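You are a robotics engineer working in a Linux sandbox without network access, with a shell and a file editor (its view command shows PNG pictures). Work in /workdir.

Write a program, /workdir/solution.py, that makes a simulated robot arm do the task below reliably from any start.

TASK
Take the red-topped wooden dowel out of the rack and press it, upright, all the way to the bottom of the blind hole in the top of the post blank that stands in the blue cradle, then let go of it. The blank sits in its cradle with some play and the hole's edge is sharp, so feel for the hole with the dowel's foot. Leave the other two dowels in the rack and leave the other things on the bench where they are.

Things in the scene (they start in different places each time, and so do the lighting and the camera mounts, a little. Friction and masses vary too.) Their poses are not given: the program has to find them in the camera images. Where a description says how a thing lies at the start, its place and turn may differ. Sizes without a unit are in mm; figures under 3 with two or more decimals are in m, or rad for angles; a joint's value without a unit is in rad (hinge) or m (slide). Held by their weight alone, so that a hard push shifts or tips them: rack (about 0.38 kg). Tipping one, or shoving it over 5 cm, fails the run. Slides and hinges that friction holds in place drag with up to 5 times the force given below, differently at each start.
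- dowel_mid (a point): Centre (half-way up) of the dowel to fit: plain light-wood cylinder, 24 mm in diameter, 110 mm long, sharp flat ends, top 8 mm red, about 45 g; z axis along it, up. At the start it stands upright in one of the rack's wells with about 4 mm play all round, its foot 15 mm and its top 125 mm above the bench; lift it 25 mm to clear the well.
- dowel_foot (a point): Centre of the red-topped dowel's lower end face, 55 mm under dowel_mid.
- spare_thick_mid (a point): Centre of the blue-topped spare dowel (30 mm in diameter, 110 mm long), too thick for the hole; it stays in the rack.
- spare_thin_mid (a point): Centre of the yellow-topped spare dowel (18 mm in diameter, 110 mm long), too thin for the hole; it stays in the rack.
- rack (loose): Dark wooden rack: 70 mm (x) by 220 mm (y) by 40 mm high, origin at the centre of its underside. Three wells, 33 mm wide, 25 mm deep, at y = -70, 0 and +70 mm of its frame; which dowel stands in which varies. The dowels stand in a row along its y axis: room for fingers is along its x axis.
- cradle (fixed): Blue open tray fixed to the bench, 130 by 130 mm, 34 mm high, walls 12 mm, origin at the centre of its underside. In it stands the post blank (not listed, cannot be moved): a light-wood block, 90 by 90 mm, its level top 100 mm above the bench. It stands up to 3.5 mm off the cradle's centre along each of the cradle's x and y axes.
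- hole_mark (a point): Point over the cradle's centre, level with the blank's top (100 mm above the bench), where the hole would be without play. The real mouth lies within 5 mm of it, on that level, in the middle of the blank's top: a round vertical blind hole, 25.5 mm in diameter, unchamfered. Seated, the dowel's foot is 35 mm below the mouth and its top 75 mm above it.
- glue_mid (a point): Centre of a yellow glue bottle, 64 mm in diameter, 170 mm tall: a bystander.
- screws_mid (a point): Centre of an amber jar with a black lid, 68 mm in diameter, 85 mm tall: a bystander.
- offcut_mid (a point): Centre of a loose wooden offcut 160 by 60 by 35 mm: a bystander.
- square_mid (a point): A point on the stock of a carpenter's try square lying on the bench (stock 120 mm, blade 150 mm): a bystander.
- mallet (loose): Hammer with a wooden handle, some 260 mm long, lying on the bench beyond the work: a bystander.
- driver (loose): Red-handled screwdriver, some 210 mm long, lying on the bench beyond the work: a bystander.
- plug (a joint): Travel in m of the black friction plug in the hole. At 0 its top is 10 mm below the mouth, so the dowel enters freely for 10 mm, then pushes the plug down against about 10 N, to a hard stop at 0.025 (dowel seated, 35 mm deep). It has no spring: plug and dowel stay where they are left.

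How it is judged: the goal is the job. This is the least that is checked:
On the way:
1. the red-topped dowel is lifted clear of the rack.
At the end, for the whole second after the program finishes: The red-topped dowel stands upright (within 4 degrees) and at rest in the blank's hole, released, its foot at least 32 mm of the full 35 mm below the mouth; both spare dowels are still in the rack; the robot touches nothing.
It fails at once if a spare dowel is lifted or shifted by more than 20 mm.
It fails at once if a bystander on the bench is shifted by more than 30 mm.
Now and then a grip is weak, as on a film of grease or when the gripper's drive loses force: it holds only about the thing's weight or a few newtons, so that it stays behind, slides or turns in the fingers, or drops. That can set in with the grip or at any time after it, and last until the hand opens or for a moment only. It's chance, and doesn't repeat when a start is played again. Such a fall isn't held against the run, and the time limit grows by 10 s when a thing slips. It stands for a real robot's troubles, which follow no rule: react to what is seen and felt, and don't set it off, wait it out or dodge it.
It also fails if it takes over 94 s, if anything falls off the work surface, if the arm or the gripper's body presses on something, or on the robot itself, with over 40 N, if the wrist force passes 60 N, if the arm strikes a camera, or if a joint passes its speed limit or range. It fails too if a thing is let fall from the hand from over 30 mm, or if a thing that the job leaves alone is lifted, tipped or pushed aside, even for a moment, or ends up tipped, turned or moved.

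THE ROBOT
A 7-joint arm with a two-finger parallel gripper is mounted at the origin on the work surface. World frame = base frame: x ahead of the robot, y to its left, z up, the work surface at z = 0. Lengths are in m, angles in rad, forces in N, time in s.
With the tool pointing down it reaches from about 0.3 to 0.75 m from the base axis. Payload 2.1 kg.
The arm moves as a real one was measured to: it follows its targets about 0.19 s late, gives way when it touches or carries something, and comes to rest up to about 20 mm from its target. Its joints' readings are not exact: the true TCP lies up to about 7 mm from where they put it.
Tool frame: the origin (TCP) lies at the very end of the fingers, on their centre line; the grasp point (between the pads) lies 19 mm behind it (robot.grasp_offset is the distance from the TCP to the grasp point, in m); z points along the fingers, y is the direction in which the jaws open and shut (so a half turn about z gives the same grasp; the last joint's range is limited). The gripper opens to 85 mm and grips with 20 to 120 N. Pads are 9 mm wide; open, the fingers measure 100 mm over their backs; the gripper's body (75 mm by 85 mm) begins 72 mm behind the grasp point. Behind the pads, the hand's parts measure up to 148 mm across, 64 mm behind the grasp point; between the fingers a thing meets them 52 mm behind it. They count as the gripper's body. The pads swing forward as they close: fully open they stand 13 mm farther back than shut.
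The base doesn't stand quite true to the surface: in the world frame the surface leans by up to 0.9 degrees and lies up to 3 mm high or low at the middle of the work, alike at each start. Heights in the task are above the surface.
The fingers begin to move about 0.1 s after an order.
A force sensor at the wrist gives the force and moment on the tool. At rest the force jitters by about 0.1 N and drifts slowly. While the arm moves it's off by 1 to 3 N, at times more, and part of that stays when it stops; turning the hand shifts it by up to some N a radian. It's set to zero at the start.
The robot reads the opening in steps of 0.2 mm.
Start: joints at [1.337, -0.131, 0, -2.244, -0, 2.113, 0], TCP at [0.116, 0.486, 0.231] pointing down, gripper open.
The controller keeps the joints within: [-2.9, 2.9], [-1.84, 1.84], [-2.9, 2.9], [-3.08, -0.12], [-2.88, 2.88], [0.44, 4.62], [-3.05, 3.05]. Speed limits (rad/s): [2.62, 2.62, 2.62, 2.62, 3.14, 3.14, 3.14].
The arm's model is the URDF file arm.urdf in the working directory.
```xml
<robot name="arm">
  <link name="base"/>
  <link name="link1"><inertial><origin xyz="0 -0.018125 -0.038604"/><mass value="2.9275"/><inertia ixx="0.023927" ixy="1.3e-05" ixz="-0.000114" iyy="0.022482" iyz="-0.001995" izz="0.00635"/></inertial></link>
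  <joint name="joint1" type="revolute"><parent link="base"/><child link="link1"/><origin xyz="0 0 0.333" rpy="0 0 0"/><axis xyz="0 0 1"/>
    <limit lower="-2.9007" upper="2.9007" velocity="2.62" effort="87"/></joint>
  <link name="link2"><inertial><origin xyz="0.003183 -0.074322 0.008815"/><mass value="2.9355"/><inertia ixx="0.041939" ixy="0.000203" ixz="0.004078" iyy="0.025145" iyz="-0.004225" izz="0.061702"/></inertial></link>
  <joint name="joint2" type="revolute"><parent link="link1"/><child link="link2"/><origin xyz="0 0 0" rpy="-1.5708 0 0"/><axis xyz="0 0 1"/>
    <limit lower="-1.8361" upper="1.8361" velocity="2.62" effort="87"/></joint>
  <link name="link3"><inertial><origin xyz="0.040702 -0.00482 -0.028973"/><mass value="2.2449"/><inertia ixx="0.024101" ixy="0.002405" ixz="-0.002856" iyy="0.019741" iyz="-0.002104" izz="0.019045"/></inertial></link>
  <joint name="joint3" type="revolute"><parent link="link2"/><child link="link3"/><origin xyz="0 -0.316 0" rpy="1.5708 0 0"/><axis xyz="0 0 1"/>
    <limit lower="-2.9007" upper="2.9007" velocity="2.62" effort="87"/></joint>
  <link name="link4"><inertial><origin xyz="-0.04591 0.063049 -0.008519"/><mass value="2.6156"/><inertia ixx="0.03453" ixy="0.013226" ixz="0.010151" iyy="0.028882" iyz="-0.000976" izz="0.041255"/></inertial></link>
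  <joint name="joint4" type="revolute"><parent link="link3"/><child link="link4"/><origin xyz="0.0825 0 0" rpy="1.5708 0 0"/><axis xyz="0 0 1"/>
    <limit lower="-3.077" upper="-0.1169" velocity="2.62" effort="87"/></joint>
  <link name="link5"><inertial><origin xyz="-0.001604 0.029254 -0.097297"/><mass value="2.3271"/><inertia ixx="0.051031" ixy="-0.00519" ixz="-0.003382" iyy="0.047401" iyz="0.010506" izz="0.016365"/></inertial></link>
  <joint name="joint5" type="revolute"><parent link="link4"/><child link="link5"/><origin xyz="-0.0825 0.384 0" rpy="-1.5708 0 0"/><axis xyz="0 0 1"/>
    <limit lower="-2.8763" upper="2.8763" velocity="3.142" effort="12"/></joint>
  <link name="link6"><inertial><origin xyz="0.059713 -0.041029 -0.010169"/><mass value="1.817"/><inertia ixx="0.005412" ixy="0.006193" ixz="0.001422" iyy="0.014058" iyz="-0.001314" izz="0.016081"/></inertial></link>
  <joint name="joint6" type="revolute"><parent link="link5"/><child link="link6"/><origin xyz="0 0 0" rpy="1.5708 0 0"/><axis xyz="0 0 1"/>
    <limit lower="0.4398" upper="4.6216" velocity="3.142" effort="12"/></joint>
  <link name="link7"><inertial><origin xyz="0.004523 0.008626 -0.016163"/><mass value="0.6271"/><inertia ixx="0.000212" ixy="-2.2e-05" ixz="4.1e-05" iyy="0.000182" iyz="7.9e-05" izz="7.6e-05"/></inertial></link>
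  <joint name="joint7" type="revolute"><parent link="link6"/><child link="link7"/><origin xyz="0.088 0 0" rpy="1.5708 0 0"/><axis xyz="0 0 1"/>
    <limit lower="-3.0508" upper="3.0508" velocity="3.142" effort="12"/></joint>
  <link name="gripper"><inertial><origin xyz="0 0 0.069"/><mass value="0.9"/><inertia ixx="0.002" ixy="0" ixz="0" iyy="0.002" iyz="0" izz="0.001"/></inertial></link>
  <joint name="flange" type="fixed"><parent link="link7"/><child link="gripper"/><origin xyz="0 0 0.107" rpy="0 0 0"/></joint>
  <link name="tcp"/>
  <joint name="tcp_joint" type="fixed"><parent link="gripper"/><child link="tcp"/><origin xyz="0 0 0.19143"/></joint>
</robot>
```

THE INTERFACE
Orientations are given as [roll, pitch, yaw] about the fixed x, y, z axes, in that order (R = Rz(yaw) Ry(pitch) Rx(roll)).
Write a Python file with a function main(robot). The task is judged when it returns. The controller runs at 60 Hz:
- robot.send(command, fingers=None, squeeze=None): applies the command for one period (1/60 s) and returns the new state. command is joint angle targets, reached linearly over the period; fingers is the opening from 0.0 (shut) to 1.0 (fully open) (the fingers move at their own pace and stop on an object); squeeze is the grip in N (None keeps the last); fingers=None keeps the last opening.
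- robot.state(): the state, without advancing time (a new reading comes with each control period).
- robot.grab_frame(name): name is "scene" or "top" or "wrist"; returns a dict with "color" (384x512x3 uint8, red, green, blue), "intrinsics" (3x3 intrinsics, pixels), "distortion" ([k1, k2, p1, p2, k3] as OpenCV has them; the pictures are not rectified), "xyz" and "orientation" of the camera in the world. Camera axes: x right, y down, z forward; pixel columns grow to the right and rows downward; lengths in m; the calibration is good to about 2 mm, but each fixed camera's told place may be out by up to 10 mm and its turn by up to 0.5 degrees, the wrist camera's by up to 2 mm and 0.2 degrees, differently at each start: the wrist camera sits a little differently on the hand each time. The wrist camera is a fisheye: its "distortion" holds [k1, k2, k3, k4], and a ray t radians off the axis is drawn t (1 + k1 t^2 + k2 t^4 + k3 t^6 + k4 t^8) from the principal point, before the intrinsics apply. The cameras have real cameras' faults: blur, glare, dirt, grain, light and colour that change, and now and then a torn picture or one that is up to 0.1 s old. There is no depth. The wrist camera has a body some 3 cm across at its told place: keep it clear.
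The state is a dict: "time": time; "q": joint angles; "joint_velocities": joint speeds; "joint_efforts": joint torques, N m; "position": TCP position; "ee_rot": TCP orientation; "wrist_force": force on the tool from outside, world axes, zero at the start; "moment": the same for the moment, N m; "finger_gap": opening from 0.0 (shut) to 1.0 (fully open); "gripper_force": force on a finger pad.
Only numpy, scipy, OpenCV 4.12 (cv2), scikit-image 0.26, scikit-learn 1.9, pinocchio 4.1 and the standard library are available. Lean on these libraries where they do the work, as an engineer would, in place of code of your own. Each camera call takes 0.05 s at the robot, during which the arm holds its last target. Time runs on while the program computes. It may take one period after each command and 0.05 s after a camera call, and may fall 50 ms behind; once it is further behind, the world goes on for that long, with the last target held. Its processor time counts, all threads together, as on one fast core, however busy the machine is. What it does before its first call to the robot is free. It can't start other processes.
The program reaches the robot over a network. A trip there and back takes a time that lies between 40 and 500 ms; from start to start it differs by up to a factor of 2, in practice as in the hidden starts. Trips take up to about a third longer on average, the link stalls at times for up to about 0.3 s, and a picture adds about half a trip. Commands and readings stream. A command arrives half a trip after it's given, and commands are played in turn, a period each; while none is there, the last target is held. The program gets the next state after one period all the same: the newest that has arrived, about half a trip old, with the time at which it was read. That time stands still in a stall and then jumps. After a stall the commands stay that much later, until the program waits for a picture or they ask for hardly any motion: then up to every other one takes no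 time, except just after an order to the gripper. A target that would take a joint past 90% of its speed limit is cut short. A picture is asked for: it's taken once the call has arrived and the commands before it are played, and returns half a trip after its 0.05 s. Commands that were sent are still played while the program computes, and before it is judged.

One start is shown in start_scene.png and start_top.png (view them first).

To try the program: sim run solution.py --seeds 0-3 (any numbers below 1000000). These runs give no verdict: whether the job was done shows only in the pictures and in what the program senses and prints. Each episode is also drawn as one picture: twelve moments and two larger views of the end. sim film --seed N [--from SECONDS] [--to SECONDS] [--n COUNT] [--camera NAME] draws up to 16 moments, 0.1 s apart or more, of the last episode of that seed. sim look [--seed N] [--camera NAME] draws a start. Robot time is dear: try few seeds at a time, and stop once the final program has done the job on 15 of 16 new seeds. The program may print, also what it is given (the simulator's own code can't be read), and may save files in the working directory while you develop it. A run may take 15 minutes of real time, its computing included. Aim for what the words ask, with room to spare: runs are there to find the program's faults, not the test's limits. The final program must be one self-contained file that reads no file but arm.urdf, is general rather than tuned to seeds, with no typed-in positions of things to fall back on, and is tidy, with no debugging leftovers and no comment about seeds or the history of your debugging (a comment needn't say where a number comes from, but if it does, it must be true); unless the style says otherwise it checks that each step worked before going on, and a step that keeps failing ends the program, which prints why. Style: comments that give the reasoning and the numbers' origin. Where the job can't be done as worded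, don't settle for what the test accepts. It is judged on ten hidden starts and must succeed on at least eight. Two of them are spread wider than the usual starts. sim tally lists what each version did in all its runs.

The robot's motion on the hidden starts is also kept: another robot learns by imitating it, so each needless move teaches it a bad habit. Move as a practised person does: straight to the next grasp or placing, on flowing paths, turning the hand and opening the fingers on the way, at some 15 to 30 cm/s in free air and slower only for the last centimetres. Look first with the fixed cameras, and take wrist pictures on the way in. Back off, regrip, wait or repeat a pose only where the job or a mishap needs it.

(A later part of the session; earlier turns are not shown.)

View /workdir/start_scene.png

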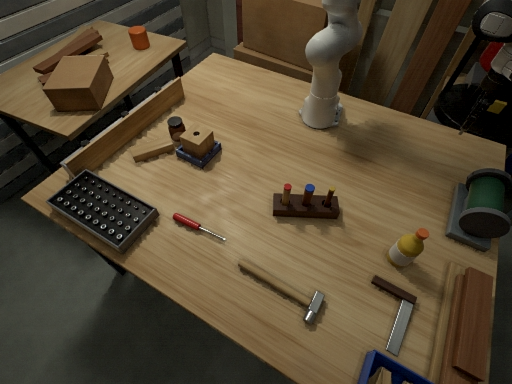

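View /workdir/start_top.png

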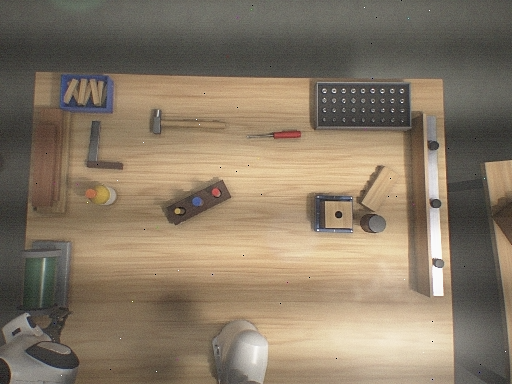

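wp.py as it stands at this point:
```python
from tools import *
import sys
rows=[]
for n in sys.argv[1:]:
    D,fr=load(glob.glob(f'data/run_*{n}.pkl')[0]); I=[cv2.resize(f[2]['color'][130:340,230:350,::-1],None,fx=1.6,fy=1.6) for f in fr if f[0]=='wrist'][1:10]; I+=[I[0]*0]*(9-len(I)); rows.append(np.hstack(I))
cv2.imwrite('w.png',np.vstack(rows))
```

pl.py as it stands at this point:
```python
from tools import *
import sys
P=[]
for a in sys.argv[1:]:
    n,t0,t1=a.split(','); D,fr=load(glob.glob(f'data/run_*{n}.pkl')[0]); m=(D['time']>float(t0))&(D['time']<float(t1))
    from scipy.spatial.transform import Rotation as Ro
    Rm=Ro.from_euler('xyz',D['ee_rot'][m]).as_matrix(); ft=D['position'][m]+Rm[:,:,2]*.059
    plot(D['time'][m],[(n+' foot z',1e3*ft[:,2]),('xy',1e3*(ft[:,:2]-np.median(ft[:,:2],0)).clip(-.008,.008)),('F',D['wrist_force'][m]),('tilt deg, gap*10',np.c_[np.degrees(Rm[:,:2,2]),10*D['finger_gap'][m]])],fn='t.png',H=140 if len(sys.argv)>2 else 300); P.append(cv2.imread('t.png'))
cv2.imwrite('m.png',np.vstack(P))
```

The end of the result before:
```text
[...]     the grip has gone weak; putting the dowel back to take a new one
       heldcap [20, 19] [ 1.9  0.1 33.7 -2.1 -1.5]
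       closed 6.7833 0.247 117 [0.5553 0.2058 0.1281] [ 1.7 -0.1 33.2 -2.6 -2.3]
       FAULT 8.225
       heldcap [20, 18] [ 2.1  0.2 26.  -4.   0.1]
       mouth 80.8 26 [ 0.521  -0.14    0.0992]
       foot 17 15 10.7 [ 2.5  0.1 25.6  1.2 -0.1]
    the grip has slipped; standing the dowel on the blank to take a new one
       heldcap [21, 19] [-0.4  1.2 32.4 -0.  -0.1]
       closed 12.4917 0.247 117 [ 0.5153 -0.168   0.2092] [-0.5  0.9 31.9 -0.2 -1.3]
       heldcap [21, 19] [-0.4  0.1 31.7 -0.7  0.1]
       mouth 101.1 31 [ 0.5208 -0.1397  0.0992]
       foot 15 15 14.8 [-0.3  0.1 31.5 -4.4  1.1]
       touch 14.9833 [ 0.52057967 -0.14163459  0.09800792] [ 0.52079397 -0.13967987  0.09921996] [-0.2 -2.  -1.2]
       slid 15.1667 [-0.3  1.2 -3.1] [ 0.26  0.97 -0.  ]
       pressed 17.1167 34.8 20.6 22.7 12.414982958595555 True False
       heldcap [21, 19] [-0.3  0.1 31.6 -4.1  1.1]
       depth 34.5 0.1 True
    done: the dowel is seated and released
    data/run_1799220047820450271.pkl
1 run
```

```bash
cd /workdir; python3 wp.py 378721 785845 450271; python3 pl.py 378721,12,17
```

View /workdir/w.png

View /workdir/m.png

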